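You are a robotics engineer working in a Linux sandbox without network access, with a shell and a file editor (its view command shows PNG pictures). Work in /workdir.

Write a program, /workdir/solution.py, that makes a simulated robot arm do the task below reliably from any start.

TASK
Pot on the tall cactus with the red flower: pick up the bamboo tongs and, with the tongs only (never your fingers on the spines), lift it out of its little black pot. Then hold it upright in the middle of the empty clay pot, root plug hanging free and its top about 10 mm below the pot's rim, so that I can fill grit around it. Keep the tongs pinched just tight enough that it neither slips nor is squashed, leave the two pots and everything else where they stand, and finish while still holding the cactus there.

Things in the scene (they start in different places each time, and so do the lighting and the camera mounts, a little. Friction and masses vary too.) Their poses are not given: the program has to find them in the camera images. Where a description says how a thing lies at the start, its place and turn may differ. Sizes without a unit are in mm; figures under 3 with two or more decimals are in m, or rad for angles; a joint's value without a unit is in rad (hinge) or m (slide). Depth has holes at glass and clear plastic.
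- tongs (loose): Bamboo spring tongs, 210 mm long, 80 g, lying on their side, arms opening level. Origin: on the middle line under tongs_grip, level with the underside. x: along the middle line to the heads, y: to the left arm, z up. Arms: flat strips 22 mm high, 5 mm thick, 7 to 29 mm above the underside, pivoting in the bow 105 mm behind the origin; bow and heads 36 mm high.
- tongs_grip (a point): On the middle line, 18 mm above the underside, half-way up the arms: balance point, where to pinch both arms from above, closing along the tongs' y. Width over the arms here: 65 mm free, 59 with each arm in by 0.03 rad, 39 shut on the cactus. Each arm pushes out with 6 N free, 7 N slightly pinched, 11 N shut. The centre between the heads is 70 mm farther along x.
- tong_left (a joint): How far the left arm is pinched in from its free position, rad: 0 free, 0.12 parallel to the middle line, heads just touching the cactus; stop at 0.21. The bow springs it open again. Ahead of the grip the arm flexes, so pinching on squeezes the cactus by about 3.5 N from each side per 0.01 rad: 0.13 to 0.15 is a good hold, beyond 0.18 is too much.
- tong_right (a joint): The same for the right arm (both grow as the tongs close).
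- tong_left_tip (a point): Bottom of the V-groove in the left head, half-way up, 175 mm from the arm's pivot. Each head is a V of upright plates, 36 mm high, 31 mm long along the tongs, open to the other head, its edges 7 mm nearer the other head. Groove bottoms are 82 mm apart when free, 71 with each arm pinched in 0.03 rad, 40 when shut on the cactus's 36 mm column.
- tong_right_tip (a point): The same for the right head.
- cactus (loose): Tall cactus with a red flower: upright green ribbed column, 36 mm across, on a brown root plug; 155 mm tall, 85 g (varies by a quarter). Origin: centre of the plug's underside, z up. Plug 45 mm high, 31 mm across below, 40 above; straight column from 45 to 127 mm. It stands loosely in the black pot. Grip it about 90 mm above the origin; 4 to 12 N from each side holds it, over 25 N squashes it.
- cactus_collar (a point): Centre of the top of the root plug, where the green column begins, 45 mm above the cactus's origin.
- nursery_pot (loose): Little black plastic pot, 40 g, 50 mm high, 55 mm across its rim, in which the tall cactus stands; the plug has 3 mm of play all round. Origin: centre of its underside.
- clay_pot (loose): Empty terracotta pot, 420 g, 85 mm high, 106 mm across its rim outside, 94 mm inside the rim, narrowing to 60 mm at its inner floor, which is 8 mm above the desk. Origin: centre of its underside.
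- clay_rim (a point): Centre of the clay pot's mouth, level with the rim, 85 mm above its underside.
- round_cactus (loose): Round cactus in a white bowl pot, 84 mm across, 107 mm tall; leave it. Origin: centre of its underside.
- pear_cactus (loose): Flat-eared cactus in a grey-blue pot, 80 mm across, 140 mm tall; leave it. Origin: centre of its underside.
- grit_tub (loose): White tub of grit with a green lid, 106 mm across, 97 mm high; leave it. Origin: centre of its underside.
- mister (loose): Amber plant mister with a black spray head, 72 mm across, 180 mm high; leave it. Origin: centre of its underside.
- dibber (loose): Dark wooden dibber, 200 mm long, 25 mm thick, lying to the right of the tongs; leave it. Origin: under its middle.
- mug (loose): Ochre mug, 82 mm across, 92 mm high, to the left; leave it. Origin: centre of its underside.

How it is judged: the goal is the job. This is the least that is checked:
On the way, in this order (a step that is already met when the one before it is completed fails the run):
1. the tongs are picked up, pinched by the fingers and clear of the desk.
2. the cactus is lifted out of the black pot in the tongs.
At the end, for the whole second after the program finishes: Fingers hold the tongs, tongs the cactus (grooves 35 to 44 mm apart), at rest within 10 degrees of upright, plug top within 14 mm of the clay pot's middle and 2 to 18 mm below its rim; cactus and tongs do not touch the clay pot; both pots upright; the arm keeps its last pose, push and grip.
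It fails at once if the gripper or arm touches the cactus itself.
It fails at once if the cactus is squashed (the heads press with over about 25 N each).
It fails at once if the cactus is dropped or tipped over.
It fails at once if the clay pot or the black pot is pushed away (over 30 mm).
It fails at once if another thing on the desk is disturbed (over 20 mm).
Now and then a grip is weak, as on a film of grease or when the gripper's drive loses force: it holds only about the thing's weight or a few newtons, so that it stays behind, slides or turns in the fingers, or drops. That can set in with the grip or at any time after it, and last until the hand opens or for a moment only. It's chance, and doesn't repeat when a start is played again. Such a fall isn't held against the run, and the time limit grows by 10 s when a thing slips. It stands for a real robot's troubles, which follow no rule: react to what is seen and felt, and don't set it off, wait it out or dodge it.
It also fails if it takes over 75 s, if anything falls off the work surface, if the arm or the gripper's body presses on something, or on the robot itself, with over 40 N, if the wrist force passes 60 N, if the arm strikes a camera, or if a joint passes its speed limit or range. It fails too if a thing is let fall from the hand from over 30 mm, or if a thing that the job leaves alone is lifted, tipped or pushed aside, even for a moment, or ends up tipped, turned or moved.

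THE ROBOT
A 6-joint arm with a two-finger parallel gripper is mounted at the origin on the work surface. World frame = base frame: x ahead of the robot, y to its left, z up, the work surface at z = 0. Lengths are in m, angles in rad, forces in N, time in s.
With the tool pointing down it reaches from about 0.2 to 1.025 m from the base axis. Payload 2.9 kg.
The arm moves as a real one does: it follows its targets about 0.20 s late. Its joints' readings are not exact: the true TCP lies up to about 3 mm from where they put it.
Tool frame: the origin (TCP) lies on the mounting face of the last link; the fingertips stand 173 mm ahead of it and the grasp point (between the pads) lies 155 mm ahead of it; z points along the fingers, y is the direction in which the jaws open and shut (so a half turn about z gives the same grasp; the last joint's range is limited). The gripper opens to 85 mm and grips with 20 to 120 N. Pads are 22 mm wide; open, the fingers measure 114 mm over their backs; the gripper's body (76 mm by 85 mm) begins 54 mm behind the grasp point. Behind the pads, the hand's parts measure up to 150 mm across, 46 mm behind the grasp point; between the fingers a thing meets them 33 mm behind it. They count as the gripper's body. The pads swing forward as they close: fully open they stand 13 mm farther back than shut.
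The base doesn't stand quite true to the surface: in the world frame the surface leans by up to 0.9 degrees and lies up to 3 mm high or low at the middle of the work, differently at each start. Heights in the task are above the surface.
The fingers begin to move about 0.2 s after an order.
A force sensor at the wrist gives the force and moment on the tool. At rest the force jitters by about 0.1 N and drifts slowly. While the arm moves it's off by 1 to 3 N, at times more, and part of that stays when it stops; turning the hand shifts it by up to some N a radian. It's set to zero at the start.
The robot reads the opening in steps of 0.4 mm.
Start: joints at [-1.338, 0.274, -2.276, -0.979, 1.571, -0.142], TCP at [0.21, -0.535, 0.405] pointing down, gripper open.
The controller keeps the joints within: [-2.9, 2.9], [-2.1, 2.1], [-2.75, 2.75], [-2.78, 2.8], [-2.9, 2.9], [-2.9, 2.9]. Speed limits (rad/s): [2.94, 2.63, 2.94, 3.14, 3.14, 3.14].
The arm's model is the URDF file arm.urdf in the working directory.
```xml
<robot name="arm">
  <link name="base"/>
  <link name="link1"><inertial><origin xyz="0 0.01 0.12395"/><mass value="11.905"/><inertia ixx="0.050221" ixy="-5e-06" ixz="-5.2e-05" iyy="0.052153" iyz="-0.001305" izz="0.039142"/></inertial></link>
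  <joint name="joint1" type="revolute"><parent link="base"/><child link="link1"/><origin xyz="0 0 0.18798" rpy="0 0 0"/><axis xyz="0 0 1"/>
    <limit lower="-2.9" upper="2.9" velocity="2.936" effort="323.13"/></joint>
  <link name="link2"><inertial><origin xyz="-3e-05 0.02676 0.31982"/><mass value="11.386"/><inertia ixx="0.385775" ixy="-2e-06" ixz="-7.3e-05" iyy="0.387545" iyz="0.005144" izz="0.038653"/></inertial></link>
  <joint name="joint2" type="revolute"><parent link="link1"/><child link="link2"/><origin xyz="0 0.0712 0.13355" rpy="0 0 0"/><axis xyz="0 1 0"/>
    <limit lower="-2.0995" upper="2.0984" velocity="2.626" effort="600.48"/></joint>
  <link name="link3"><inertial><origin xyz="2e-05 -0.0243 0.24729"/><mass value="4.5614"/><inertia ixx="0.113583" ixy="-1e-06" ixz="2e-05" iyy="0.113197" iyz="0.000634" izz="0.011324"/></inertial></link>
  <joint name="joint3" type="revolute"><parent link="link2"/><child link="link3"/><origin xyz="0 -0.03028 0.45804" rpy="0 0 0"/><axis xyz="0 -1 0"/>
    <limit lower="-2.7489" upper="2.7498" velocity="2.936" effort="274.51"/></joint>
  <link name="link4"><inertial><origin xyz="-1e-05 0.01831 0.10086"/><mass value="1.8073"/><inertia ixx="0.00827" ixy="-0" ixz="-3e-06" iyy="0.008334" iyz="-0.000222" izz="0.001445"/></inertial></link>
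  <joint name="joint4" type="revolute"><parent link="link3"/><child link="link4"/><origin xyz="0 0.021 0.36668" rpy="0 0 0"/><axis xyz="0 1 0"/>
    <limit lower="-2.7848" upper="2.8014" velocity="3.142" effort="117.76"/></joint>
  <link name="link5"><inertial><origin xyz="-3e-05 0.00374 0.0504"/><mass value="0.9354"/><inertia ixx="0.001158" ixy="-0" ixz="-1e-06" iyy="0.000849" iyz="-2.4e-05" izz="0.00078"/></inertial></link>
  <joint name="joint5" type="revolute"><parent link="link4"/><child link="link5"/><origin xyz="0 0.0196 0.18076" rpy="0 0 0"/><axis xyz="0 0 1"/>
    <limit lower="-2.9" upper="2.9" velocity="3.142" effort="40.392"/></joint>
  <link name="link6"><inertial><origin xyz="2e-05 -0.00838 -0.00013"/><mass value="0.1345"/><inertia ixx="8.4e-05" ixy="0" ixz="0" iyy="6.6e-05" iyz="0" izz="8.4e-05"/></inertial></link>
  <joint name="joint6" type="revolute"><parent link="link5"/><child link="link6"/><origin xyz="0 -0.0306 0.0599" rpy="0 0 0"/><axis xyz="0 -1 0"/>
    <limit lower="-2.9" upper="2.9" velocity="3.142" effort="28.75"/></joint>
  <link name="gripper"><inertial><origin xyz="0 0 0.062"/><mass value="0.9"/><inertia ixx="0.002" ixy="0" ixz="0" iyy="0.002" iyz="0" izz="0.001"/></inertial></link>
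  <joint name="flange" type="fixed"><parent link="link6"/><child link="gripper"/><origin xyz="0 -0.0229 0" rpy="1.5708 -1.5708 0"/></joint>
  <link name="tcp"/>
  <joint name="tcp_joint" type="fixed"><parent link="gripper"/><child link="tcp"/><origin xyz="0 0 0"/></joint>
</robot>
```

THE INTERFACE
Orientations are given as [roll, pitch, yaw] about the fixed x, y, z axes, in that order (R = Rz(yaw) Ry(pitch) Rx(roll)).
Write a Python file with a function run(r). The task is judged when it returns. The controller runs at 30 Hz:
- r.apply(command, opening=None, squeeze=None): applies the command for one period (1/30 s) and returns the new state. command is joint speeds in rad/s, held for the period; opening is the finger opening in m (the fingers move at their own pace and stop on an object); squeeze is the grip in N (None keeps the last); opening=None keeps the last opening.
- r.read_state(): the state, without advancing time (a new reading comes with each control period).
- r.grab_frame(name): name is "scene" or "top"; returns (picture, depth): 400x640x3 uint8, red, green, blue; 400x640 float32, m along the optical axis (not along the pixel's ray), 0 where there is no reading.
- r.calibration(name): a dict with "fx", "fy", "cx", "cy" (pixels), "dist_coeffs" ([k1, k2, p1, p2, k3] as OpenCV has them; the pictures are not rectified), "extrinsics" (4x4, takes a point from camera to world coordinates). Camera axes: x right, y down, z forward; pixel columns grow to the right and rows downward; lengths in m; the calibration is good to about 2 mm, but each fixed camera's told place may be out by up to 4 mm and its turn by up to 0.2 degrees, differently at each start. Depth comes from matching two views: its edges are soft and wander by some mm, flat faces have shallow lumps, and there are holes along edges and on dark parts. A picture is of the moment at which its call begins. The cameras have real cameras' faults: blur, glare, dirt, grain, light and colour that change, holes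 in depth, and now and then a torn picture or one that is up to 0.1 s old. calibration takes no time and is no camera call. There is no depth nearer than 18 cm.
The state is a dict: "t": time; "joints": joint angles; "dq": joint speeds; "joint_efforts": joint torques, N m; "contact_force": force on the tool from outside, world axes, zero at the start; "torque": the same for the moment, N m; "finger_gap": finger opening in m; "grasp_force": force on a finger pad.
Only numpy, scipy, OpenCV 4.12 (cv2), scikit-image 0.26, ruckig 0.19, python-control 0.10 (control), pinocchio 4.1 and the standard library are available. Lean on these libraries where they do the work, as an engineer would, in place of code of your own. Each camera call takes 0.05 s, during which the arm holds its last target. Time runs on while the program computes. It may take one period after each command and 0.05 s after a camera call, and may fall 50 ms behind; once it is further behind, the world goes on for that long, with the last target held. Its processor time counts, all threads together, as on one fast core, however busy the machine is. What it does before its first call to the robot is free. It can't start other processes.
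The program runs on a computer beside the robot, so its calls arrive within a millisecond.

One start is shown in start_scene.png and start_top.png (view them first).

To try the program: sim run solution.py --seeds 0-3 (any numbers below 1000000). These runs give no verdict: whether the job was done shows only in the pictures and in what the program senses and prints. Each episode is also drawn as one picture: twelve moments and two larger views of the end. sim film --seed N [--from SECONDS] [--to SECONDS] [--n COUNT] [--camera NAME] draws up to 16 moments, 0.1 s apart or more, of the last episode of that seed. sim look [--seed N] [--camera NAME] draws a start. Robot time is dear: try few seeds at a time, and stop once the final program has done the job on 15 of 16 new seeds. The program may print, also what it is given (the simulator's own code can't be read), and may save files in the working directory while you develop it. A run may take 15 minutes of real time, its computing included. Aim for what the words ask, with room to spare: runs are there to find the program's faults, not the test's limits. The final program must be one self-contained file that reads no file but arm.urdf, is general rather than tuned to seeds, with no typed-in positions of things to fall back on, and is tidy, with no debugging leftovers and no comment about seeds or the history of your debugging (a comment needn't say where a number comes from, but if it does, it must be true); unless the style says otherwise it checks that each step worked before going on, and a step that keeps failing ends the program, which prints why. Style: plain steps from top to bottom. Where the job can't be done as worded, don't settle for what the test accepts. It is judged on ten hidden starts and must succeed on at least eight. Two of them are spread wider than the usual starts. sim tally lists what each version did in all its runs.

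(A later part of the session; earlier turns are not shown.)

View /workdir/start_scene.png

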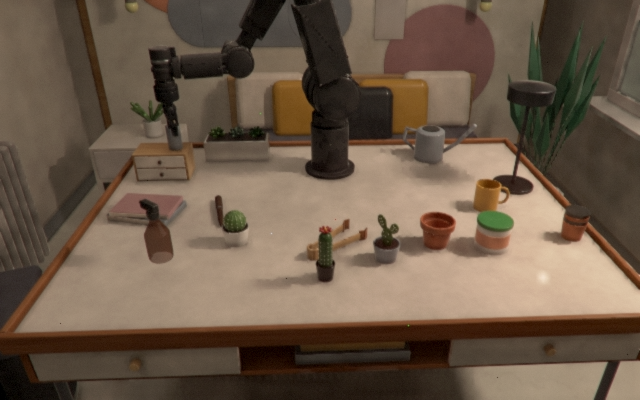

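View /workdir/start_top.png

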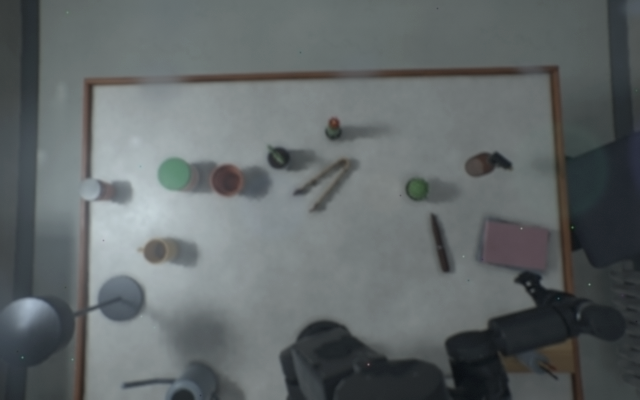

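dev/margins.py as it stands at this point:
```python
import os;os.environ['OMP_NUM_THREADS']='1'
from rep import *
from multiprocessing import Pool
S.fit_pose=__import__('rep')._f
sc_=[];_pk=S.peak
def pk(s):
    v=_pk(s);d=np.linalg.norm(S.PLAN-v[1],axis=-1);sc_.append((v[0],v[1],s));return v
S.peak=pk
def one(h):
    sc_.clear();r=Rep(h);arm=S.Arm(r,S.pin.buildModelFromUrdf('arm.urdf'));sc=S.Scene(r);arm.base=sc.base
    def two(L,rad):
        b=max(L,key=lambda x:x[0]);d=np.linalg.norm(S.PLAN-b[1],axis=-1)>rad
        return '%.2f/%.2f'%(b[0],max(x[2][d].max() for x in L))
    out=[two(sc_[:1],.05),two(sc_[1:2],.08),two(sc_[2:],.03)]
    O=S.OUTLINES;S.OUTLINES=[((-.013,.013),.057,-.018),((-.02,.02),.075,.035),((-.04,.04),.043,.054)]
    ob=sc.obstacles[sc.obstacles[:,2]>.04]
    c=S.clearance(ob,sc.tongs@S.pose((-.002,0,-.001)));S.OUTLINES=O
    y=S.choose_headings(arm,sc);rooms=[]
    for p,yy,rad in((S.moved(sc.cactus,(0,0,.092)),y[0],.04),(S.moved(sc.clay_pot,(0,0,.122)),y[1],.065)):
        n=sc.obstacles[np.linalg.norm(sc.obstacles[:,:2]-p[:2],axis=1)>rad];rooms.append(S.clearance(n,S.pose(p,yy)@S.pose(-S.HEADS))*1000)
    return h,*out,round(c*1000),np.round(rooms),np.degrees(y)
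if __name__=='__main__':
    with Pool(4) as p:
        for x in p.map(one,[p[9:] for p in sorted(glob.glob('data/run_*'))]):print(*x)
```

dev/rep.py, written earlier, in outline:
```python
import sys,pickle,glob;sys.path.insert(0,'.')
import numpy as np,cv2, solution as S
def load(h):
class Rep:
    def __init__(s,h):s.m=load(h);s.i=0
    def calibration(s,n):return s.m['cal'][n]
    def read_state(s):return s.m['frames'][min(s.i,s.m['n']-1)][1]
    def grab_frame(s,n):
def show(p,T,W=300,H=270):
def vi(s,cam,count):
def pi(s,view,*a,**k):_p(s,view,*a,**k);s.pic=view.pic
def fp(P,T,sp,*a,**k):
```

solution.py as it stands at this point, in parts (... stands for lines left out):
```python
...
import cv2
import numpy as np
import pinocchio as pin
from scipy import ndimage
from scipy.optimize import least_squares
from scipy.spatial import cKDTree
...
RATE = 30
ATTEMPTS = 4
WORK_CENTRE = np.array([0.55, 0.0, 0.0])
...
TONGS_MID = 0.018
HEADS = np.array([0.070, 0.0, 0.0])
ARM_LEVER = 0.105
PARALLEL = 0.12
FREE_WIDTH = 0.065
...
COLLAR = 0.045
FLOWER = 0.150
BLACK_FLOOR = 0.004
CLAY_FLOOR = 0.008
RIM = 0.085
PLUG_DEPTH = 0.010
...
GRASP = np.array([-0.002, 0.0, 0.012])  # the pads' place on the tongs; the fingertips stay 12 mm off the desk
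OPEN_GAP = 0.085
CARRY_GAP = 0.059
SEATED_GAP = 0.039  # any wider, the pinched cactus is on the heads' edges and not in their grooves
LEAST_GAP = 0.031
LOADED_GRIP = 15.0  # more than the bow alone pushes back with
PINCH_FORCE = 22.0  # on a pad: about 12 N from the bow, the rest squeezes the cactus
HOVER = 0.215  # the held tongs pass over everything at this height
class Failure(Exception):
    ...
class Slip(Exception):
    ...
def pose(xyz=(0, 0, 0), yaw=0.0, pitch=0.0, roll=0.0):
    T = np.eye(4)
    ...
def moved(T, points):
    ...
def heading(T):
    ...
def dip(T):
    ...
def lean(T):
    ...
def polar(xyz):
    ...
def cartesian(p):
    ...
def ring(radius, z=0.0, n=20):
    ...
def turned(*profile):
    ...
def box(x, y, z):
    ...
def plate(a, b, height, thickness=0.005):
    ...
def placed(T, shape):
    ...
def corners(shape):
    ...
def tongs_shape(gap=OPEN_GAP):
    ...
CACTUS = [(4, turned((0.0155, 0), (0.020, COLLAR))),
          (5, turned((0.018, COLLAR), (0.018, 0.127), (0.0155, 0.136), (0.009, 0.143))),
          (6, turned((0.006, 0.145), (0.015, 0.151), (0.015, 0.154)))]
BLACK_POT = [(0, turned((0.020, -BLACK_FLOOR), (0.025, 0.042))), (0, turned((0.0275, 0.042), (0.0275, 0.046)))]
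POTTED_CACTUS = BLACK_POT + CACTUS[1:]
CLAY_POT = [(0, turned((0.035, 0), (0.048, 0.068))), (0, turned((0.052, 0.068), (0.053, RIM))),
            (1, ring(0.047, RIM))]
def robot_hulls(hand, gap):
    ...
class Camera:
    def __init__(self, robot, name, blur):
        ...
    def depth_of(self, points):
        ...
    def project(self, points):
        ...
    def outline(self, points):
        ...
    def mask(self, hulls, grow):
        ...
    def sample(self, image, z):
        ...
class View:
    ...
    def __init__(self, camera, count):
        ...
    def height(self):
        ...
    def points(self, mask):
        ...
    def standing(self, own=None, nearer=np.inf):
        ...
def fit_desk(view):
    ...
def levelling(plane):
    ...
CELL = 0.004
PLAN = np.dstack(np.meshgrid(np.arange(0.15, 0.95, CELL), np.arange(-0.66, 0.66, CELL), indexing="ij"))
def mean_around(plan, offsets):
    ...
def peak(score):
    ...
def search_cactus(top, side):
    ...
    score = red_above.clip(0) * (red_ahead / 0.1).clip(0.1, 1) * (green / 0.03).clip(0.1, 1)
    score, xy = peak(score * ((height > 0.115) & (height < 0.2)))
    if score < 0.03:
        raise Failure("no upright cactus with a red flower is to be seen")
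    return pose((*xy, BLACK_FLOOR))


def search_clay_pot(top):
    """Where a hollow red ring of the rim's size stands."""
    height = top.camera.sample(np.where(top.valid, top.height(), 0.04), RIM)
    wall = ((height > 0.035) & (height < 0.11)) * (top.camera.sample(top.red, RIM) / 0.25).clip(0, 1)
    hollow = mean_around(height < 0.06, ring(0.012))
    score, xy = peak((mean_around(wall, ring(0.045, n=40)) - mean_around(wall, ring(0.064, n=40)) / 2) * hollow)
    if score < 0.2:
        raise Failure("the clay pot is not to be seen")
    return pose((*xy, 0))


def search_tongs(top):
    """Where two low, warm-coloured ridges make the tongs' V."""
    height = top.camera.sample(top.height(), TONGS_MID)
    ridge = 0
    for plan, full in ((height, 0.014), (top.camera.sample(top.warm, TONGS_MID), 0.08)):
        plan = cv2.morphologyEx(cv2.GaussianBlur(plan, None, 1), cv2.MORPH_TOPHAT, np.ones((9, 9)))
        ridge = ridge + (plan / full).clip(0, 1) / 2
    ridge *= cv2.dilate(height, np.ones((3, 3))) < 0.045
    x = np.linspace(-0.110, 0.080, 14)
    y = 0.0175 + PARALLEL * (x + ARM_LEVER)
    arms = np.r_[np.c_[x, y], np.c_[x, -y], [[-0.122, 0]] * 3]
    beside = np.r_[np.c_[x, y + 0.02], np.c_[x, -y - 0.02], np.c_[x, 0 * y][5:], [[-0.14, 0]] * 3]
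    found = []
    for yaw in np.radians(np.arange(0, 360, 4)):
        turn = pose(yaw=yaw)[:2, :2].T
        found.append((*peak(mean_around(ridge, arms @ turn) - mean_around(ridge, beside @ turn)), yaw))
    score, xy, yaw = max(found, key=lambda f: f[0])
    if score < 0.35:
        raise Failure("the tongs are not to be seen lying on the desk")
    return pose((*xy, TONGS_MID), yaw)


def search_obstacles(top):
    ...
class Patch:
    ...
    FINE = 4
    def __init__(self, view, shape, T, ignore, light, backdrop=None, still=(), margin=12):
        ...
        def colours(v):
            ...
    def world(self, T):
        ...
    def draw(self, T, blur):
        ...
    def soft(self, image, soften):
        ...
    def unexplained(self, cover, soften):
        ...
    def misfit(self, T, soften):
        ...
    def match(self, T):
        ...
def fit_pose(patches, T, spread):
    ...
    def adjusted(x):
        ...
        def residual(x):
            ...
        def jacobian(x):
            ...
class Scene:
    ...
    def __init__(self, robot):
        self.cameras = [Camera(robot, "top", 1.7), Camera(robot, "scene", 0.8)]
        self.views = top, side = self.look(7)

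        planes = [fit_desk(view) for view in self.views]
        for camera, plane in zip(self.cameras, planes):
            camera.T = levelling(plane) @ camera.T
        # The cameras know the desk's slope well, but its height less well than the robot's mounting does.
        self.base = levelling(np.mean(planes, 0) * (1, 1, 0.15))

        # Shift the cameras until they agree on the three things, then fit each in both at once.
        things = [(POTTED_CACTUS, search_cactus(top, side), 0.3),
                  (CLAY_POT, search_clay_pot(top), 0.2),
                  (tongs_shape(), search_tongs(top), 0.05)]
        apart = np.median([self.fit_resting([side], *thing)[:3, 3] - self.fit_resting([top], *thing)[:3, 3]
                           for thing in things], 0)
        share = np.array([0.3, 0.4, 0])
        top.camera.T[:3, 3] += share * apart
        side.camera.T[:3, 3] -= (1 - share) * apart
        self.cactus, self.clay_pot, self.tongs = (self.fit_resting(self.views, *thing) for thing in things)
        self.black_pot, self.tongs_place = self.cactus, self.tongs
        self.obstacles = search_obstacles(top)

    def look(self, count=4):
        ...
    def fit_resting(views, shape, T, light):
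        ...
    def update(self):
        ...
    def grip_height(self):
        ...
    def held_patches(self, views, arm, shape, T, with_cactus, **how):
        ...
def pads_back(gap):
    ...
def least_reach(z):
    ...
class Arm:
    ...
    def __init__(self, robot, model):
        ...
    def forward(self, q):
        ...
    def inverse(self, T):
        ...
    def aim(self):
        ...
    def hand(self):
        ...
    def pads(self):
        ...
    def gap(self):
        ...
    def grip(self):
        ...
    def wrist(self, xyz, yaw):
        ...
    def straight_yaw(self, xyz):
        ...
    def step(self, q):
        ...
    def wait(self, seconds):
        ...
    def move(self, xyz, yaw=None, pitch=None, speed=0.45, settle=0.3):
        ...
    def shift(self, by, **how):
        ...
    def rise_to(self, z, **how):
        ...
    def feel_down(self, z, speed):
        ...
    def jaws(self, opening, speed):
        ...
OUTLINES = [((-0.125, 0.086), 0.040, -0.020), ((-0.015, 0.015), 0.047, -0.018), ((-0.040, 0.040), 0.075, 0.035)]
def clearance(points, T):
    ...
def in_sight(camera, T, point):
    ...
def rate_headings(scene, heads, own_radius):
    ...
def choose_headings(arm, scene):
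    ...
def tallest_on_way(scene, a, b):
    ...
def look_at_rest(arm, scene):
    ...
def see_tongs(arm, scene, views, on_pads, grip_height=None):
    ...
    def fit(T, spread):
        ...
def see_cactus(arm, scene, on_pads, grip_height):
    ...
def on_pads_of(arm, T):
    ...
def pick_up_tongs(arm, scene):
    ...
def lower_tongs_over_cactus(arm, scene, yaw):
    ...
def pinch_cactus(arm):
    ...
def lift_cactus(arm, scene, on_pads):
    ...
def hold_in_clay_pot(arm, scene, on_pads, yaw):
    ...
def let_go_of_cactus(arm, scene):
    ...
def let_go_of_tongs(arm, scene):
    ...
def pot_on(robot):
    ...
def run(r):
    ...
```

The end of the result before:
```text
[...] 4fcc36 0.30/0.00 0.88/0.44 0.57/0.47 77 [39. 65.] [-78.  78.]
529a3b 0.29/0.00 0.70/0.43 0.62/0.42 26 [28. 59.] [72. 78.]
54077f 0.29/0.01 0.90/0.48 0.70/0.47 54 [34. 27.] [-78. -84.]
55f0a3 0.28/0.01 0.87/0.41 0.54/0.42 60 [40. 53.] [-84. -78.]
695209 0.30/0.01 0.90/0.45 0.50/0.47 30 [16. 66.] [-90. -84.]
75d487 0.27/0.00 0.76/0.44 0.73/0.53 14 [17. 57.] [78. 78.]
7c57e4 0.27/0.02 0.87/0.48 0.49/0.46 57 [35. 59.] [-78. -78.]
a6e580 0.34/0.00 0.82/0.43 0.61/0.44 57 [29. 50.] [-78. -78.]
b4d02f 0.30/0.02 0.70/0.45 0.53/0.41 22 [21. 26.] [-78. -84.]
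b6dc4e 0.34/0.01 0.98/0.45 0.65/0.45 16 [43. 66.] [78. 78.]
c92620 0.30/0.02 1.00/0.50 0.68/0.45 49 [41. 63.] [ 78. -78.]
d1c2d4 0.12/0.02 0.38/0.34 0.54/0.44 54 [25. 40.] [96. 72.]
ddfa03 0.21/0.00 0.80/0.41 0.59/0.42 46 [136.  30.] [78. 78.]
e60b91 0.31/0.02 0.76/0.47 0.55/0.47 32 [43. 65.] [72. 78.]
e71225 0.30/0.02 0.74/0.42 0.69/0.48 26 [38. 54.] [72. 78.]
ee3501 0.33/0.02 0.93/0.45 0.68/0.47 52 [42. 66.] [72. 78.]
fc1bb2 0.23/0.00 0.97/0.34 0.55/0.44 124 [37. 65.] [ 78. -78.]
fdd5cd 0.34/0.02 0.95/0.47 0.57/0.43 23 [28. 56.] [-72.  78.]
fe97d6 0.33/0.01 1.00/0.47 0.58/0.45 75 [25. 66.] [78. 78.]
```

```bash
cd /workdir; python3 - <<'E'
s=open('solution.py').read()
a=s.index("def search_clay_pot");b=s.index("def search_tongs")
s=s[:a]+'''def search_clay_pot(top, side):
    """Where a hollow ring of the rim's size stands, red rather than yellow in both views."""
    height = top.camera.sample(np.where(top.valid, top.height(), 0.04), RIM)
    wall = ((height > 0.035) & (height < 0.11)).astype(np.float32)
    shape = mean_around(wall, ring(0.048, n=40)) - mean_around(wall, ring(0.066, n=40)) / 2
    hollow = mean_around(height < 0.06, ring(0.012))
    colour = 0
    for view, z in ((top, RIM), (side, 0.06)):
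        terracotta = (view.red / (np.abs(view.warm) + 0.04) - 0.3) / 0.3
        colour = colour + mean_around(view.camera.sample(terracotta.clip(0, 1), z), ring(0.035)) / 2
    score, xy = peak(shape * hollow * colour)
    if score < 0.25:
        raise Failure("the clay pot is not to be seen")
    return pose((*xy, 0))


'''+s[b:]
s=s.replace("search_clay_pot(top),","search_clay_pot(top, side),")
a=s.index("    arms = np.r_[");b=s.index("    score, xy, yaw = max")
s=s[:a]+'''    arm = np.r_[np.c_[x, y], [[-0.122, 0.005]]]
    beside = np.r_[np.c_[x, y + 0.02], np.c_[x, 0 * y][6::2], [[-0.14, 0.005]] * 2]
    found = []
    for yaw in np.radians(np.arange(0, 360, 4)):
        sides = [np.diag((1, side)) @ pose(yaw=yaw)[:2, :2].T for side in (1, -1)]
        left, right = ((mean_around(ridge, arm @ to) - mean_around(ridge, beside @ to)).clip(0) for to in sides)
        found.append((*peak(np.sqrt(left * right)), yaw))
'''+s[b:]
s=s.replace("    if score < 0.35:\n        raise Failure(\"the tongs","    if score < 0.3:\n        raise Failure(\"the tongs")
open('solution.py','w').write(s)
E
python3 dev/margins.py | cut -d' ' -f1-5;  python3 dev/bench.py "[{}]" 2>&1 | tail -3
```

```text
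2e1cc7 0.29/0.02 1.00/0.61 0.59/0.39 55
2f19c5 0.30/0.00 1.00/0.73 0.55/0.40 63
35d07b 0.29/0.04 1.00/0.74 0.71/0.50 114
38f33e 0.29/0.07 1.00/0.76 0.75/0.54 15
43c6d5 0.24/0.01 1.00/0.71 0.65/0.51 16
467be4 0.29/0.00 1.00/0.73 0.65/0.44 78
4fcc36 0.30/0.00 1.00/0.71 0.56/0.39 76
529a3b 0.29/0.00 1.00/0.73 0.60/0.42 26
54077f 0.29/0.01 0.97/0.74 0.68/0.49 54
55f0a3 0.28/0.01 1.00/0.68 0.54/0.39 60
695209 0.30/0.01 0.80/0.74 0.48/0.35 30
75d487 0.27/0.00 1.00/0.77 0.72/0.51 14
7c57e4 0.27/0.02 1.00/0.78 0.47/0.32 57
a6e580 0.34/0.00 1.00/0.72 0.60/0.45 57
b4d02f 0.30/0.02 1.00/0.75 0.52/0.38 22
b6dc4e 0.34/0.01 1.00/0.75 0.62/0.46 16
c92620 0.30/0.02 1.00/0.67 0.66/0.45 49
d1c2d4 0.12/0.02 0.93/0.72 0.53/0.36 54
ddfa03 0.21/0.00 1.00/0.74 0.58/0.40 45
e60b91 0.31/0.02 1.00/0.71 0.55/0.42 32
e71225 0.30/0.02 0.83/0.69 0.68/0.49 26
ee3501 0.33/0.02 1.00/0.68 0.68/0.46 52
fc1bb2 0.23/0.00 0.99/0.74 0.54/0.36 124
fdd5cd 0.34/0.02 1.00/0.63 0.56/0.37 23
fe97d6 0.33/0.01 1.00/0.75 0.56/0.45 75
    return _nx.concatenate(arrs, 0, dtype=dtype, casting=casting)
           ~~~~~~~~~~~~~~~^^^^^^^^^^^^^^^^^^^^^^^^^^^^^^^^^^^^^^^
ValueError: all the input array dimensions except for the concatenation axis must match exactly, but along dimension 1, the array at index 0 has size 10 and the array at index 9 has size 0
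```

```bash
cd /workdir; cat > dev/m2.py <<'E'
import os;os.environ['OMP_NUM_THREADS']='1'
from rep import *
from multiprocessing import Pool
S.fit_pose=__import__('rep')._f
sc_=[];_pk=S.peak
def pk(s):
    v=_pk(s);sc_.append((v[0],v[1],s));return v
S.peak=pk
def one(h):
    sc_.clear();r=Rep(h);sc=S.Scene(r);top,side=sc.views
    _,b,s=sc_[1];d=np.linalg.norm(S.PLAN-b,axis=-1)>.08;_,m=_pk(s*d);out=[]
    H=top.camera.sample(np.where(top.valid,top.height(),.04),S.RIM);w=((H>.035)&(H<.11))
    for xy in(b,m):
        i=np.unravel_index(np.argmin(np.linalg.norm(S.PLAN-xy,axis=-1)),d.shape)
        o=[S.mean_around(v.camera.sample(v.red,z),S.ring(.03))[i]/S.mean_around(v.camera.sample(v.warm,z),S.ring(.03))[i] for v,z in((top,.085),(side,.06))]
        o+=[S.mean_around(w,S.ring(q,n=40))[i] for q in(.04,.048,.054,.06)]
        out.append(np.round(np.array(o)*100).astype(int))
    b=max(sc_[2:],key=lambda x:x[0]);d=np.linalg.norm(S.PLAN-b[1],axis=-1)>.1
    return h,*out,np.round(m*1000),'%.2f/%.2f'%(b[0],max(x[2][d].max() for x in sc_[2:]))
if __name__=='__main__':
    with Pool(4) as p:
        for x in p.map(one,[p[9:] for p in sorted(glob.glob('data/run_*'))]):print(*x)
E
python3 dev/m2.py
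```

```text
2e1cc7 [79 78 92 95 50 12] [152 144  90  92  90  80] [ 350. -596.] 0.59/0.28
2f19c5 [81 78 98 98 42  0] [128 145 100  98  80  68] [ 378. -612.] 0.55/0.30
35d07b [ 73  70  82 100  58   2] [137 123 100  98  85  78] [ 370. -552.] 0.71/0.25
38f33e [ 76  70  90 100  38   0] [155 149 100  92  70  60] [ 386. -612.] 0.75/0.33
43c6d5 [78 84 72 98 38 10] [138 167 100  98  72  62] [ 418. -612.] 0.65/0.30
467be4 [ 74  83 100 100  35   0] [142 142 100 100  78  65] [ 350. -612.] 0.65/0.30
4fcc36 [79 77 75 65 58 40] [128 126 100 100  90  68] [ 362. -608.] 0.56/0.30
529a3b [ 86  71 100  95  52   0] [134 126  98 100  88  70] [ 434. -612.] 0.60/0.23
54077f [ 82  64  90 100  32   0] [125 126 100  98  80  68] [ 374. -612.] 0.68/0.27
55f0a3 [ 75  69 100 100  52   0] [152 126 100  98  88  80] [ 346. -612.] 0.54/0.28
695209 [ 78  50  95 100  55   0] [147 136 100 100  88  70] [ 418. -540.] 0.48/0.31
75d487 [ 74  81  98 100  60   5] [122 121 100 100  85  75] [ 414. -600.] 0.72/0.30
7c57e4 [ 82  74  90 100  48   2] [178 159 100 100  88  62] [ 382. -612.] 0.47/0.30
a6e580 [ 75  77 100  85  50  18] [157 155 100 100  85  72] [ 410. -612.] 0.60/0.30
b4d02f [ 78  68  72 100  55   0] [126 115 100 100  88  78] [ 306. -544.] 0.52/0.28
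b6dc4e [75 80 88 98 50  2] [141 141 100 100  80  70] [ 402. -612.] 0.62/0.29
c92620 [ 78 108  80 100  62   8] [156 182  95  95  85  82] [ 382. -544.] 0.66/0.27
d1c2d4 [183  74  92 100  45  20] [166 146 100 100  88  82] [ 350. -612.] 0.53/0.27
ddfa03 [ 81  72 100 100  38   0] [165 158 100 100  82  65] [ 418. -576.] 0.58/0.28
e60b91 [ 91  73 100 100  48   0] [133 120 100 100  92  70] [ 290. -520.] 0.55/0.30
e71225 [ 53  79  98 100  35  25] [127 111 100 100  88  82] [ 358. -612.] 0.68/0.28
ee3501 [71 76 85 82 52  2] [130 133 100 100  70  58] [ 354. -548.] 0.68/0.30
fc1bb2 [80 77 90 98 50  2] [199 187 100 100  72  65] [ 326. -612.] 0.54/0.27
fdd5cd [ 74  71 100 100  50  12] [154 101 100  92  80  58] [ 410. -560.] 0.56/0.29
fe97d6 [ 78  79 100  98  42   8] [127 123 100 100  75  62] [ 302. -516.] 0.56/0.29
```

```bash
cd /workdir; python3 - <<'E'
s=open('solution.py').read()
s=s.replace("    hollow = mean_around(height < 0.06, ring(0.012))\n","    hollow = ((mean_around(height, ring(0.044)) - mean_around(height, ring(0.012))) / 0.025).clip(0, 1)\n")
s=s.replace("if score < 0.3:\n        raise Failure(\"the tongs","if score < 0.35:\n        raise Failure(\"the tongs")
open('solution.py','w').write(s)
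E
python3 dev/margins.py | cut -d' ' -f1,3 | tr '\n' ' '; python3 dev/m2.py | head -30
```

```text
2e1cc7 1.00/0.30 2f19c5 1.00/0.25 35d07b 1.00/0.20 38f33e 1.00/0.16 43c6d5 1.00/0.34 467be4 1.00/0.25 4fcc36 1.00/0.22 529a3b 1.00/0.22 54077f 0.97/0.24 55f0a3 1.00/0.18 695209 0.80/0.21 75d487 1.00/0.15 7c57e4 1.00/0.28 a6e580 1.00/0.18 b4d02f 1.00/0.51 b6dc4e 1.00/0.23 c92620 1.00/0.32 d1c2d4 0.93/0.22 ddfa03 1.00/0.18 e60b91 1.00/0.49 e71225 0.83/0.25 ee3501 1.00/0.13 fc1bb2 0.99/0.48 fdd5cd 1.00/0.27 fe97d6 1.00/0.50 2e1cc7 [79 78 92 95 50 12] [77 73 40 52 42 30] [ 546. -544.] 0.59/0.28
2f19c5 [81 78 98 98 42  0] [81 86 32 50 38 35] [ 498. -496.] 0.55/0.30
35d07b [ 73  70  82 100  58   2] [81 68 35 48 38 25] [ 602. -588.] 0.71/0.25
38f33e [ 76  70  90 100  38   0] [59 63 28 55 38 25] [ 570. -516.] 0.75/0.33
43c6d5 [78 84 72 98 38 10] [ 88 109  52  58  48  52] [ 510. -540.] 0.65/0.30
467be4 [ 74  83 100 100  35   0] [145 173  68  68  58  52] [ 286. -612.] 0.65/0.30
4fcc36 [79 77 75 65 58 40] [71 72 52 30 30  5] [ 570. -460.] 0.56/0.30
529a3b [ 86  71 100  95  52   0] [78 77 32 48 45 30] [ 534. -508.] 0.60/0.23
54077f [ 82  64  90 100  32   0] [54 70 40 55 42 30] [ 506. -516.] 0.68/0.27
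55f0a3 [ 75  69 100 100  52   0] [84 66 50 35 25 12] [ 570. -504.] 0.54/0.28
695209 [ 78  50  95 100  55   0] [68 71 42 50 48 25] [ 606. -568.] 0.48/0.31
75d487 [ 74  81  98 100  60   5] [64 68 30 38 18  5] [ 582. -464.] 0.72/0.30
7c57e4 [ 82  74  90 100  48   2] [76 64 48 52 38 15] [ 550. -504.] 0.47/0.30
a6e580 [ 75  77 100  85  50  18] [67 69 28 45 42 30] [ 546. -540.] 0.60/0.30
b4d02f [ 78  68  72 100  55   0] [126 132  92  85  65  58] [ 282. -612.] 0.52/0.28
b6dc4e [75 80 88 98 50  2] [66 76 40 40 20 10] [ 570. -492.] 0.62/0.29
c92620 [ 78 108  80 100  62   8] [50 80 88 75 40 28] [390. 540.] 0.66/0.27
d1c2d4 [183  74  92 100  45  20] [355  72  28  48  42  30] [ 586. -580.] 0.53/0.27
ddfa03 [ 81  72 100 100  38   0] [68 66 38 55 35 28] [ 582. -492.] 0.58/0.28
e60b91 [ 91  73 100 100  48   0] [133 127  92  85  75  62] [ 270. -604.] 0.55/0.30
e71225 [ 53  79  98 100  35  25] [62 69 42 50 38 22] [ 590. -504.] 0.68/0.28
ee3501 [71 76 85 82 52  2] [62 72 40 35 22 20] [ 594. -540.] 0.68/0.30
fc1bb2 [80 77 90 98 50  2] [189 204  92  85  68  60] [ 290. -612.] 0.54/0.27
fdd5cd [ 74  71 100 100  50  12] [69 70 48 48 42 18] [ 534. -536.] 0.56/0.29
fe97d6 [ 78  79 100  98  42   8] [127 136  90  85  78  58] [ 274. -604.] 0.56/0.29
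```

```bash
cd /workdir; awk 'length>120{print FILENAME": "FNR}' solution.py; sed -n '/^# -* the scene/,$p' solution.py
```

```text
# ---------------------------------------------------------------- the scene

class Scene:
    """Where things are, in a frame whose plane z = 0 is the desk."""

    def __init__(self, robot):
        self.cameras = [Camera(robot, "top", 1.7), Camera(robot, "scene", 0.8)]
        self.views = top, side = self.look(7)

        planes = [fit_desk(view) for view in self.views]
        for camera, plane in zip(self.cameras, planes):
            camera.T = levelling(plane) @ camera.T
        # The cameras know the desk's slope well, but its height less well than the robot's mounting does.
        self.base = levelling(np.mean(planes, 0) * (1, 1, 0.15))

        # Shift the cameras until they agree on the three things, then fit each in both at once.
        things = [(POTTED_CACTUS, search_cactus(top, side), 0.3),
                  (CLAY_POT, search_clay_pot(top, side), 0.2),
                  (tongs_shape(), search_tongs(top), 0.05)]
        apart = np.median([self.fit_resting([side], *thing)[:3, 3] - self.fit_resting([top], *thing)[:3, 3]
                           for thing in things], 0)
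        share = np.array([0.3, 0.4, 0])
        top.camera.T[:3, 3] += share * apart
        side.camera.T[:3, 3] -= (1 - share) * apart
        self.cactus, self.clay_pot, self.tongs = (self.fit_resting(self.views, *thing) for thing in things)
        self.black_pot, self.tongs_place = self.cactus, self.tongs
        self.obstacles = search_obstacles(top)

    def look(self, count=4):
        return [View(camera, count) for camera in self.cameras]

    @staticmethod
    def fit_resting(views, shape, T, light):
        """Refine a thing's place on the desk. Of the tall, round things the turn does not matter."""
        points = corners(placed(T, shape))
        tall = points[:, 2].max() > 0.045
        patches = [Patch(view, shape, T, view.standing(points if tall else None), light) for view in views]
        return fit_pose(patches, T, (0.02, 0.02, 0, 0 if tall else 0.2, 0, 0))

    def update(self):
        """Find the tongs and the cactus again after a slip."""
        self.views = top, side = self.look(6)
        self.obstacles = search_obstacles(top)
        self.tongs = self.fit_resting(self.views, tongs_shape(), search_tongs(top), 0.05)
        T = search_cactus(top, side)
        if np.linalg.norm((T - self.clay_pot)[:2, 3]) > 0.08:
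            self.cactus = self.black_pot = self.fit_resting(self.views, POTTED_CACTUS, T, 0.3)
            return
        T[2, 3] = CLAY_FLOOR + FLOWER
        shape = placed(pose((0, 0, -FLOWER)), CACTUS[1:])
        pot = placed(self.clay_pot, CLAY_POT)
        both = corners(pot + placed(T, shape))
        patches = [Patch(top, shape, T, top.standing(both), 0.1, still=pot),
                   Patch(side, shape, T, side.standing(both) | side.camera.mask([corners(pot)], 2), 0.2)]
        self.cactus = fit_pose(patches, T, (0.01, 0.01, 0.002, 0, 0.1, 0.1)) @ pose((0, 0, -FLOWER))
        if lean(self.cactus) > np.radians(9):
            raise Failure("the cactus leans too far in the clay pot to be taken with the tongs")

    def grip_height(self):
        """How far up to pinch the cactus: higher when it stands in the clay pot, to clear the rim."""
        return 0.092 if self.cactus is self.black_pot else 0.103

    def held_patches(self, views, arm, shape, T, with_cactus, **how):
        """Patches around a shape near the hand. Things in front of it are left out, those behind allowed for."""
        solids = robot_hulls(arm.hand(), arm.gap()) + [corners(placed(self.clay_pot, CLAY_POT))]
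        gone = [points for _, points in placed(self.tongs, tongs_shape())]
        stood = corners(placed(self.cactus, CACTUS)) if with_cactus else None
        if with_cactus:
            gone.append(stood)
        patches = []
        for view, before, light in zip(views, self.views, (0.08, 0.15)):
            camera, depth = view.camera, view.camera.depth_of(T[:3, 3]) + 0.02
            ignore = camera.mask([solid for solid in solids if camera.depth_of(solid).min() < depth], 1)
            ignore |= before.standing(stood, depth) | camera.mask([corners(placed(self.black_pot, BLACK_POT))], 2)
            patches.append(Patch(view, shape, T, ignore, light, backdrop=(before, ~camera.mask(gone, 3)), **how))
        return patches


# ---------------------------------------------------------------- the arm

def pads_back(gap):
    """How far behind their shut position the pads stand."""
    return 0.013 * (gap / OPEN_GAP) ** 2.5


def least_reach(z):
    """How near the base the upright hand can come at that height before the elbow meets its limit."""
    return np.hypot(0.2407 + np.sqrt(max(0.197 ** 2 - (z - 0.113) ** 2, 0)), 0.0815)


class Arm:
    """Moves the hand: a frame at the grasp point with z up, y across the jaws and x towards the tongs' heads."""

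    def __init__(self, robot, model):
        self.robot, self.model, self.data = robot, model, model.createData()
        self.tcp = model.getFrameId("tcp")
        self.base = np.eye(4)
        self.tool = pose((0, 0, 0.155), roll=np.pi)
        self.state = robot.read_state()
        self.q = np.array(self.state["joints"], float)
        self.opening, self.squeeze = OPEN_GAP, 35.0
        self.least_grip, self.slack = 0.0, 0

    def forward(self, q):
        pin.framesForwardKinematics(self.model, self.data, q)
        return self.base @ self.data.oMf[self.tcp].homogeneous @ self.tool

    def inverse(self, T):
        q, goal = self.q, pin.SE3(np.linalg.inv(self.base) @ T @ np.linalg.inv(self.tool))
        for _ in range(30):
            pin.framesForwardKinematics(self.model, self.data, q)
            error = pin.log6(self.data.oMf[self.tcp].actInv(goal)).vector
            if np.abs(error).max() < 1e-6:
                if np.all(np.abs(q) < self.model.upperPositionLimit - 0.02):
                    return q
                break
            q = q + np.linalg.solve(pin.computeFrameJacobian(self.model, self.data, q, self.tcp), error)
        raise Failure("the hand cannot reach the place it is needed at")

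    def aim(self):
        """Where the hand has been told to be."""
        return self.forward(self.q)

    def hand(self):
        return self.forward(np.array(self.state["joints"], float))

    def pads(self):
        """The hand's frame, moved back with the pads: what is held stays put in it."""
        return self.hand() @ pose((0, 0, pads_back(self.gap())))

    def gap(self):
        return self.state["finger_gap"]

    def grip(self):
        return self.state["grasp_force"]

    def wrist(self, xyz, yaw):
        """The last joint's angle, nearly, with the hand upright at that place and heading."""
        now = self.aim()
        angle = self.q[5] + polar(xyz)[1] - polar(now[:3, 3])[1] - (yaw - heading(now))
        return (angle + np.pi) % (2 * np.pi) - np.pi

    def straight_yaw(self, xyz):
        """The hand's heading at that place with the last joint at zero."""
        return self.wrist(xyz, 0.0)

    def step(self, q):
        """One control period. Raises Slip if the pads' force has stayed under least_grip."""
        self.state = self.robot.apply((q - self.q) * RATE, self.opening, self.squeeze)
        self.q = q
        self.slack = self.slack + 1 if self.grip() < self.least_grip else 0
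        if self.slack > 8:
            raise Slip("the force on the pads has fallen away")

    def wait(self, seconds):
        for _ in range(round(seconds * RATE)):
            self.step(self.q)

    def move(self, xyz, yaw=None, pitch=None, speed=0.45, settle=0.3):
        """Take the hand to a place, on an arc about the base. Yaw and pitch are kept unless given."""
        start = self.aim()
        a, b = polar(start[:3, 3]), polar(xyz)
        roll, pitched, _ = pin.rpy.matrixToRpy(start[:3, :3])
        turn = 0.0 if yaw is None else b[1] - a[1] - (self.wrist(xyz, yaw) - self.q[5])
        tip = 0.0 if pitch is None else pitch - pitched
        distance = np.linalg.norm((b - a) * (1, (a[0] + b[0]) / 2, 1))
        spin = abs(turn - b[1] + a[1]) + 4 * abs(tip)
        # The profile below peaks at 1.875 times the mean speed and at 5.8 distance / duration^2.
        duration = max(1.875 * distance / speed, np.sqrt(5.8 * distance / 1.2),
                       1.875 * spin / 2.2, np.sqrt(5.8 * spin / 6), 0.3)
        for t in np.linspace(0, 1, int(duration * RATE) + 2)[1:]:
            s = t ** 3 * (10 - 15 * t + 6 * t * t)
            radius, angle, z = a + s * (b - a)
            xyz = cartesian((max(radius, least_reach(z)), angle, z))
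            self.step(self.inverse(pose(xyz, heading(start) + s * turn, pitched + s * tip, (1 - s) * roll)))
        self.wait(settle)

    def shift(self, by, **how):
        self.move(self.aim()[:3, 3] + by, **how)

    def rise_to(self, z, **how):
        self.shift((0, 0, max(z - self.aim()[2, 3], 0)), **how)

    def feel_down(self, z, speed):
        """Lower the hand to z. If it meets something, stop and return how far along the hand's y that was."""
        T, before = self.aim(), self.state
        for level in np.r_[np.arange(T[2, 3], z, -speed / RATE), [z] * 6]:
            T[2, 3] = level
            self.step(self.inverse(T))
            force, moment = (np.subtract(self.state[k], before[k]) @ T[:3, :3] for k in ("contact_force", "torque"))
            if force[2] > 5:
                T[2, 3] = self.hand()[2, 3] + 0.001
                self.step(self.inverse((T + self.aim()) / 2))
                self.step(self.inverse(T))
                return (moment[0] - 0.16 * force[1]) / force[2]
        return None

    def jaws(self, opening, speed):
        """Move the fingers at an even pace, and the hand so that the pads stay where they are."""
        pads = self.aim() @ pose((0, 0, pads_back(self.opening)))
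        for gap in np.linspace(self.opening, opening, int(abs(opening - self.opening) / speed * RATE) + 2)[1:]:
            self.opening = gap
            self.step(self.inverse(pads @ pose((0, 0, -pads_back(gap)))))


# ---------------------------------------------------------------- planning

# The x range, y half width and underside of the tongs, the fingers and the hand above them.
OUTLINES = [((-0.125, 0.086), 0.040, -0.020), ((-0.015, 0.015), 0.047, -0.018), ((-0.040, 0.040), 0.075, 0.035)]


def clearance(points, T):
    """The least distance from points to the tongs and the hand as they come down to T."""
    p = moved(np.linalg.inv(T), points)
    least = 1.0
    for (back, front), half, under in OUTLINES:
        outside = np.c_[np.maximum(back - p[:, 0], p[:, 0] - front), np.abs(p[:, 1]) - half, under - p[:, 2]]
        least = min(least, np.linalg.norm(outside.clip(0), axis=1).min(initial=1.0))
    return least


def in_sight(camera, T, point):
    """From 0 to 1, how clear of the robot a camera sees a point given in the tongs' frame T."""
    point = moved(T, point)
    pixel = tuple(camera.project(point))
    gaps = [-cv2.pointPolygonTest(camera.outline(hull), pixel, True) for hull in robot_hulls(T, CARRY_GAP)
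            if camera.depth_of(hull).min() < camera.depth_of(point)]
    return np.clip(min(gaps, default=8) / 8, 0, 1)


def rate_headings(scene, heads, own_radius):
    """(merit, yaw) for each heading at which the tongs fit in with their heads at that point."""
    distance = np.linalg.norm(scene.obstacles[:, :2] - heads[:2], axis=1)
    neighbours = scene.obstacles[(distance > own_radius) & (distance < 0.3)]
    top, side = scene.cameras
    options = []
    for yaw in np.radians(np.arange(-180, 180, 6)):
        T = pose(heads, yaw) @ pose(-HEADS)
        room, reach = clearance(neighbours, T), polar(T[:3, 3])[0] - least_reach(heads[2]) - 0.005
        if room > 0.005 and reach > 0:
            flower, bow = HEADS + (0, 0, 0.05), (-0.115, 0, 0)
            sight = 2 * in_sight(side, T, flower) + in_sight(top, T, flower) + in_sight(top, T, bow)
            # Seen from the side, the tongs are best measured along their length, which matters most.
            side_on = 2 * abs(np.sin(yaw)) + min(np.cos(yaw), 0.2)
            options.append((250 * min(room, 0.02) + 30 * min(room, 0.04) + 80 * min(reach, 0.025)
                            + sight + side_on, yaw))
    return options


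def choose_headings(arm, scene):
    """The tongs' headings at the cactus and at the clay pot. Also settles which way round the hand grips."""
    grip = moved(scene.cactus, (0, 0, scene.grip_height()))
    hold = moved(scene.clay_pot, (0, 0, RIM - PLUG_DEPTH - COLLAR + scene.grip_height()))
    at_cactus = rate_headings(scene, grip, 0.04 if scene.cactus is scene.black_pot else 0.065)
    at_pot = rate_headings(scene, hold, 0.065)
    plans = []
    for flip in (0, np.pi):
        first = arm.wrist(scene.tongs[:3, 3], heading(scene.tongs) + flip)
        seconds = [(merit, yaw, arm.wrist(grip, yaw + flip)) for merit, yaw in at_cactus]
        thirds = [(merit, yaw, arm.wrist(hold, yaw + flip)) for merit, yaw in at_pot]
        plans += [(merit2 + merit3 - 0.1 * abs(second - first) - 0.25 * abs(third - second), flip, yaw2, yaw3)
                  for merit2, yaw2, second in seconds for merit3, yaw3, third in thirds
                  if max(abs(first), abs(second), abs(third)) < 2.6]
    if not plans:
        raise Failure("there is no room for the tongs between the things on the desk")
    _, flip, cactus_yaw, pot_yaw = max(plans)
    arm.tool = arm.tool @ pose(yaw=flip)
    return cactus_yaw, pot_yaw


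def tallest_on_way(scene, a, b):
    """The height of the tallest thing near the arc from a to b, the cactus aside."""
    way = np.array([cartesian(p)[:2] for p in np.linspace(polar(a), polar(b), 40)])
    points = scene.obstacles[np.linalg.norm(scene.obstacles[:, :2] - scene.cactus[:2, 3], axis=1) > 0.04]
    return points[cKDTree(way).query(points[:, :2])[0] < 0.12, 2].max(initial=RIM)


# ---------------------------------------------------------------- looking at what is held

def look_at_rest(arm, scene):
    arm.wait(0.5)
    views = scene.look()
    arm.step(arm.q)
    return views


def see_tongs(arm, scene, views, on_pads, grip_height=None):
    """The tongs' pose in the hand, looked for around on_pads. With a grip height, they hold the cactus."""
    shape, with_cactus = tongs_shape(arm.gap()), grip_height is not None
    if with_cactus:
        shape += placed(pose(HEADS - (0, 0, grip_height)), CACTUS)

    def fit(T, spread):
        patches = scene.held_patches(views, arm, shape, T, with_cactus)
        T = fit_pose(patches, T, spread)
        return T, patches[1].match(T)

    expected = arm.pads() @ on_pads
    T, match = fit(expected, (0.008, 0.008, 0.003, 0.04, 0.04, 0.008))
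    if match < 0.7 or abs(dip(T) - dip(expected)) > 0.06:
        # They may have slid or turned between the pads: try such poses on a wider patch.
        wide = scene.held_patches(views, arm, shape, expected, with_cactus, margin=40)[1]
        slips = [expected @ pose((0, 0, -sunk), pitch=pitch) @ pose((slid, 0, 0)) for sunk in (0, 0.012)
                 for pitch in np.radians(np.arange(-40, 71, 10)) for slid in (-0.03, -0.015, 0, 0.015, 0.03)]
        other, other_match = fit(max(slips, key=wide.match), (0.012, 0.008, 0.008, 0.04, 0.12, 0.008))
        if other_match > max(match, 0.6) and wide.match(other) > wide.match(T):
            T, match = other, other_match
    if match < 0.4:
        raise Slip("the tongs are not to be seen in the hand")
    return T


def see_cactus(arm, scene, on_pads, grip_height):
    """The poses of the held tongs and of the cactus, which may have slid between the heads."""
    views = look_at_rest(arm, scene)
    tongs = see_tongs(arm, scene, views, on_pads, grip_height)
    cactus = tongs @ pose(HEADS)
    patches = scene.held_patches(views, arm, placed(pose((0, 0, -grip_height)), CACTUS), cactus, True,
                                 still=placed(tongs, tongs_shape(arm.gap())))
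    return tongs, fit_pose(patches, cactus, (0, 0, 0.004, 0, 0, 0)) @ pose((0, 0, -grip_height))


def on_pads_of(arm, T):
    return np.linalg.inv(arm.pads()) @ T


# ---------------------------------------------------------------- the steps

def pick_up_tongs(arm, scene):
    at = moved(scene.tongs, GRASP - (0, 0, pads_back(OPEN_GAP)))
    arm.move((*at[:2], HOVER), heading(scene.tongs), 0.0, speed=0.8, settle=0)
    for _ in range(3):
        # Creep while the fingertips pass the top edges of the arms.
        arm.move(at + (0, 0, 0.026), speed=0.3, settle=0.25)
        obstacle = arm.feel_down(at[2] + 0.009, 0.008)
        if obstacle is None:
            break
        # A fingertip has landed on an arm, so the tongs lie farther to that side.
        arm.rise_to(at[2] + 0.026, settle=0)
        at += 0.007 * np.sign(obstacle) * scene.tongs[:3, 1]
    else:
        raise Failure("the fingers do not get down past the tongs' arms")
    arm.move(at, speed=0.04, settle=0.1)
    arm.jaws(CARRY_GAP, 0.035)
    arm.wait(0.35)
    if arm.grip() < 4 or arm.gap() > CARRY_GAP + 0.003:
        raise Slip("the fingers have not closed on the tongs")
    arm.least_grip = 4
    arm.rise_to(HOVER, speed=0.35, settle=0)


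def lower_tongs_over_cactus(arm, scene, yaw):
    """Bring the open heads down round the cactus. Returns the tongs' pose on the pads."""
    grip = moved(scene.cactus, (0, 0, scene.grip_height()))
    arm.move(moved(pose((*grip[:2], HOVER), yaw), GRASP - HEADS), yaw, settle=0)
    tongs = see_tongs(arm, scene, look_at_rest(arm, scene), pose(-GRASP))
    on_pads = on_pads_of(arm, tongs)
    if lean(on_pads) > np.radians(5) or abs(heading(on_pads)) > np.radians(10) \
            or np.linalg.norm(on_pads[:3, 3] + GRASP) > 0.022:
        raise Slip("the tongs have shifted between the fingers")
    # Turn the hand by as much as the tongs sit askew in it, with the heads over the cactus.
    yaw -= heading(on_pads)
    heads = moved(tongs, HEADS)
    over = (*grip[:2], heads[2]) - moved(pose(yaw=-heading(on_pads)), heads - arm.hand()[:3, 3])
    arm.move(over, yaw, settle=0)
    arm.shift((0, 0, grip[2] - heads[2]), speed=0.2, settle=0.2)
    return on_pads


def pinch_cactus(arm):
    """Close the tongs until the pads feel a good hold."""
    arm.jaws(0.042, 0.025)
    while arm.grip() < PINCH_FORCE - 2 and arm.opening > LEAST_GAP:  # the force goes on rising a little
        arm.jaws(arm.opening - 0.00016, 0.005)
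    arm.wait(0.3)
    if arm.grip() < PINCH_FORCE - 3 or arm.gap() > SEATED_GAP:
        raise Slip("the tongs have not closed with the cactus in their grooves")
    arm.least_grip = LOADED_GRIP


def lift_cactus(arm, scene, on_pads):
    """Raise the cactus a little, see that it comes along upright, then lift it clear."""
    arm.shift((0, 0, 0.02), speed=0.06, settle=0)
    tongs, cactus = see_cactus(arm, scene, on_pads, scene.grip_height())
    if cactus[2, 3] < scene.cactus[2, 3] + 0.010 or lean(tongs) > np.radians(7):
        raise Slip("the cactus has not come up with the hand")
    under = tallest_on_way(scene, cactus[:3, 3], scene.clay_pot[:3, 3]) + 0.025
    arm.rise_to(max(arm.aim()[2, 3] + under - cactus[2, 3], HOVER - 0.005), speed=0.25, settle=0)


def hold_in_clay_pot(arm, scene, on_pads, yaw):
    """Carry the cactus over the pot, lower it, and correct until a look shows it upright and in place."""
    goal = moved(scene.clay_pot, (0, 0, RIM - PLUG_DEPTH))
    arm.move(moved(pose((*goal[:2], arm.aim()[2, 3]), yaw), GRASP * (1, 0, 0) - HEADS), yaw - heading(on_pads),
             settle=0)
    on_pads, grip_height = pose(-GRASP, heading(on_pads)), scene.grip_height()
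    for _ in range(7):
        tongs, cactus = see_cactus(arm, scene, on_pads, grip_height)
        on_pads, grip_height = on_pads_of(arm, tongs), moved(np.linalg.inv(cactus) @ tongs, HEADS)[2]
        error = goal - moved(cactus, (0, 0, COLLAR))
        if abs(dip(tongs)) > np.radians(4):
            # The tongs have turned between the pads: tilt the hand to level them, which raises the cactus.
            arm.shift((0, 0, 0), pitch=dip(arm.aim()) - dip(tongs))
        elif np.hypot(*error[:2]) > 0.005 or abs(error[2]) > 0.003:
            arm.move(arm.hand()[:3, 3] + error * (1, 1, 0), settle=0)
            arm.shift(error * (0, 0, 1), speed=0.17)
        else:
            return
    raise Slip("the cactus does not stay in place")


def let_go_of_cactus(arm, scene):
    """Stand the cactus in the pot that it is over, open the tongs and lift them clear."""
    if arm.grip() > LOADED_GRIP:
        heads = moved(arm.hand(), HEADS)
        floor = CLAY_FLOOR if np.linalg.norm(heads[:2] - scene.clay_pot[:2, 3]) < 0.05 else BLACK_FLOOR
        arm.feel_down(floor + scene.grip_height() + GRASP[2] - pads_back(arm.gap()) - 0.002, 0.03)
    arm.jaws(CARRY_GAP, 0.03)
    arm.wait(0.3)
    arm.rise_to(HOVER + 0.02, speed=0.2, settle=0)


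def let_go_of_tongs(arm, scene):
    """Lay the tongs back where they first lay, if they are still in the hand, and open it."""
    at = moved(scene.tongs_place, GRASP - (0, 0, pads_back(CARRY_GAP)))
    if arm.grip() > 0.5 and arm.aim()[2, 3] > at[2] + 0.01:
        arm.rise_to(HOVER + 0.02, settle=0)
        arm.move((*at[:2], arm.aim()[2, 3]), heading(scene.tongs_place), 0.0, settle=0)
        # Tongs that have turned touch down with one end, and the desk levels them.
        arm.move(at + (0, 0, 0.09), settle=0)
        arm.move(at + (0, 0, 0.02), speed=0.12, settle=0.1)
        arm.feel_down(at[2] + 0.003, 0.02)
    arm.jaws(OPEN_GAP, 0.06)
    arm.wait(0.3)


def pot_on(robot):
    arm = Arm(robot, pin.buildModelFromUrdf("arm.urdf"))
    scene = Scene(robot)
    arm.base = scene.base
    out_of_sight = arm.aim()[:3, 3]
    for _ in range(ATTEMPTS):
        cactus_yaw, pot_yaw = choose_headings(arm, scene)
        try:
            pick_up_tongs(arm, scene)
            on_pads = lower_tongs_over_cactus(arm, scene, cactus_yaw)
            pinch_cactus(arm)
            lift_cactus(arm, scene, on_pads)
            hold_in_clay_pot(arm, scene, on_pads, pot_yaw)
            return
        except Slip as slip:
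            print(f"Starting again: {slip}.")
        arm.least_grip = 0
        if arm.opening < CARRY_GAP:
            let_go_of_cactus(arm, scene)
        let_go_of_tongs(arm, scene)
        arm.rise_to(out_of_sight[2], settle=0)
        arm.move(out_of_sight, arm.straight_yaw(out_of_sight), 0.0, speed=0.9)
        scene.update()
    raise Failure(f"no grip held in {ATTEMPTS} attempts")


def run(r):
    try:
        pot_on(r)
        print("Holding the cactus in the clay pot.")
    except Failure as failure:
        print(f"Stopped: {failure}.")
```

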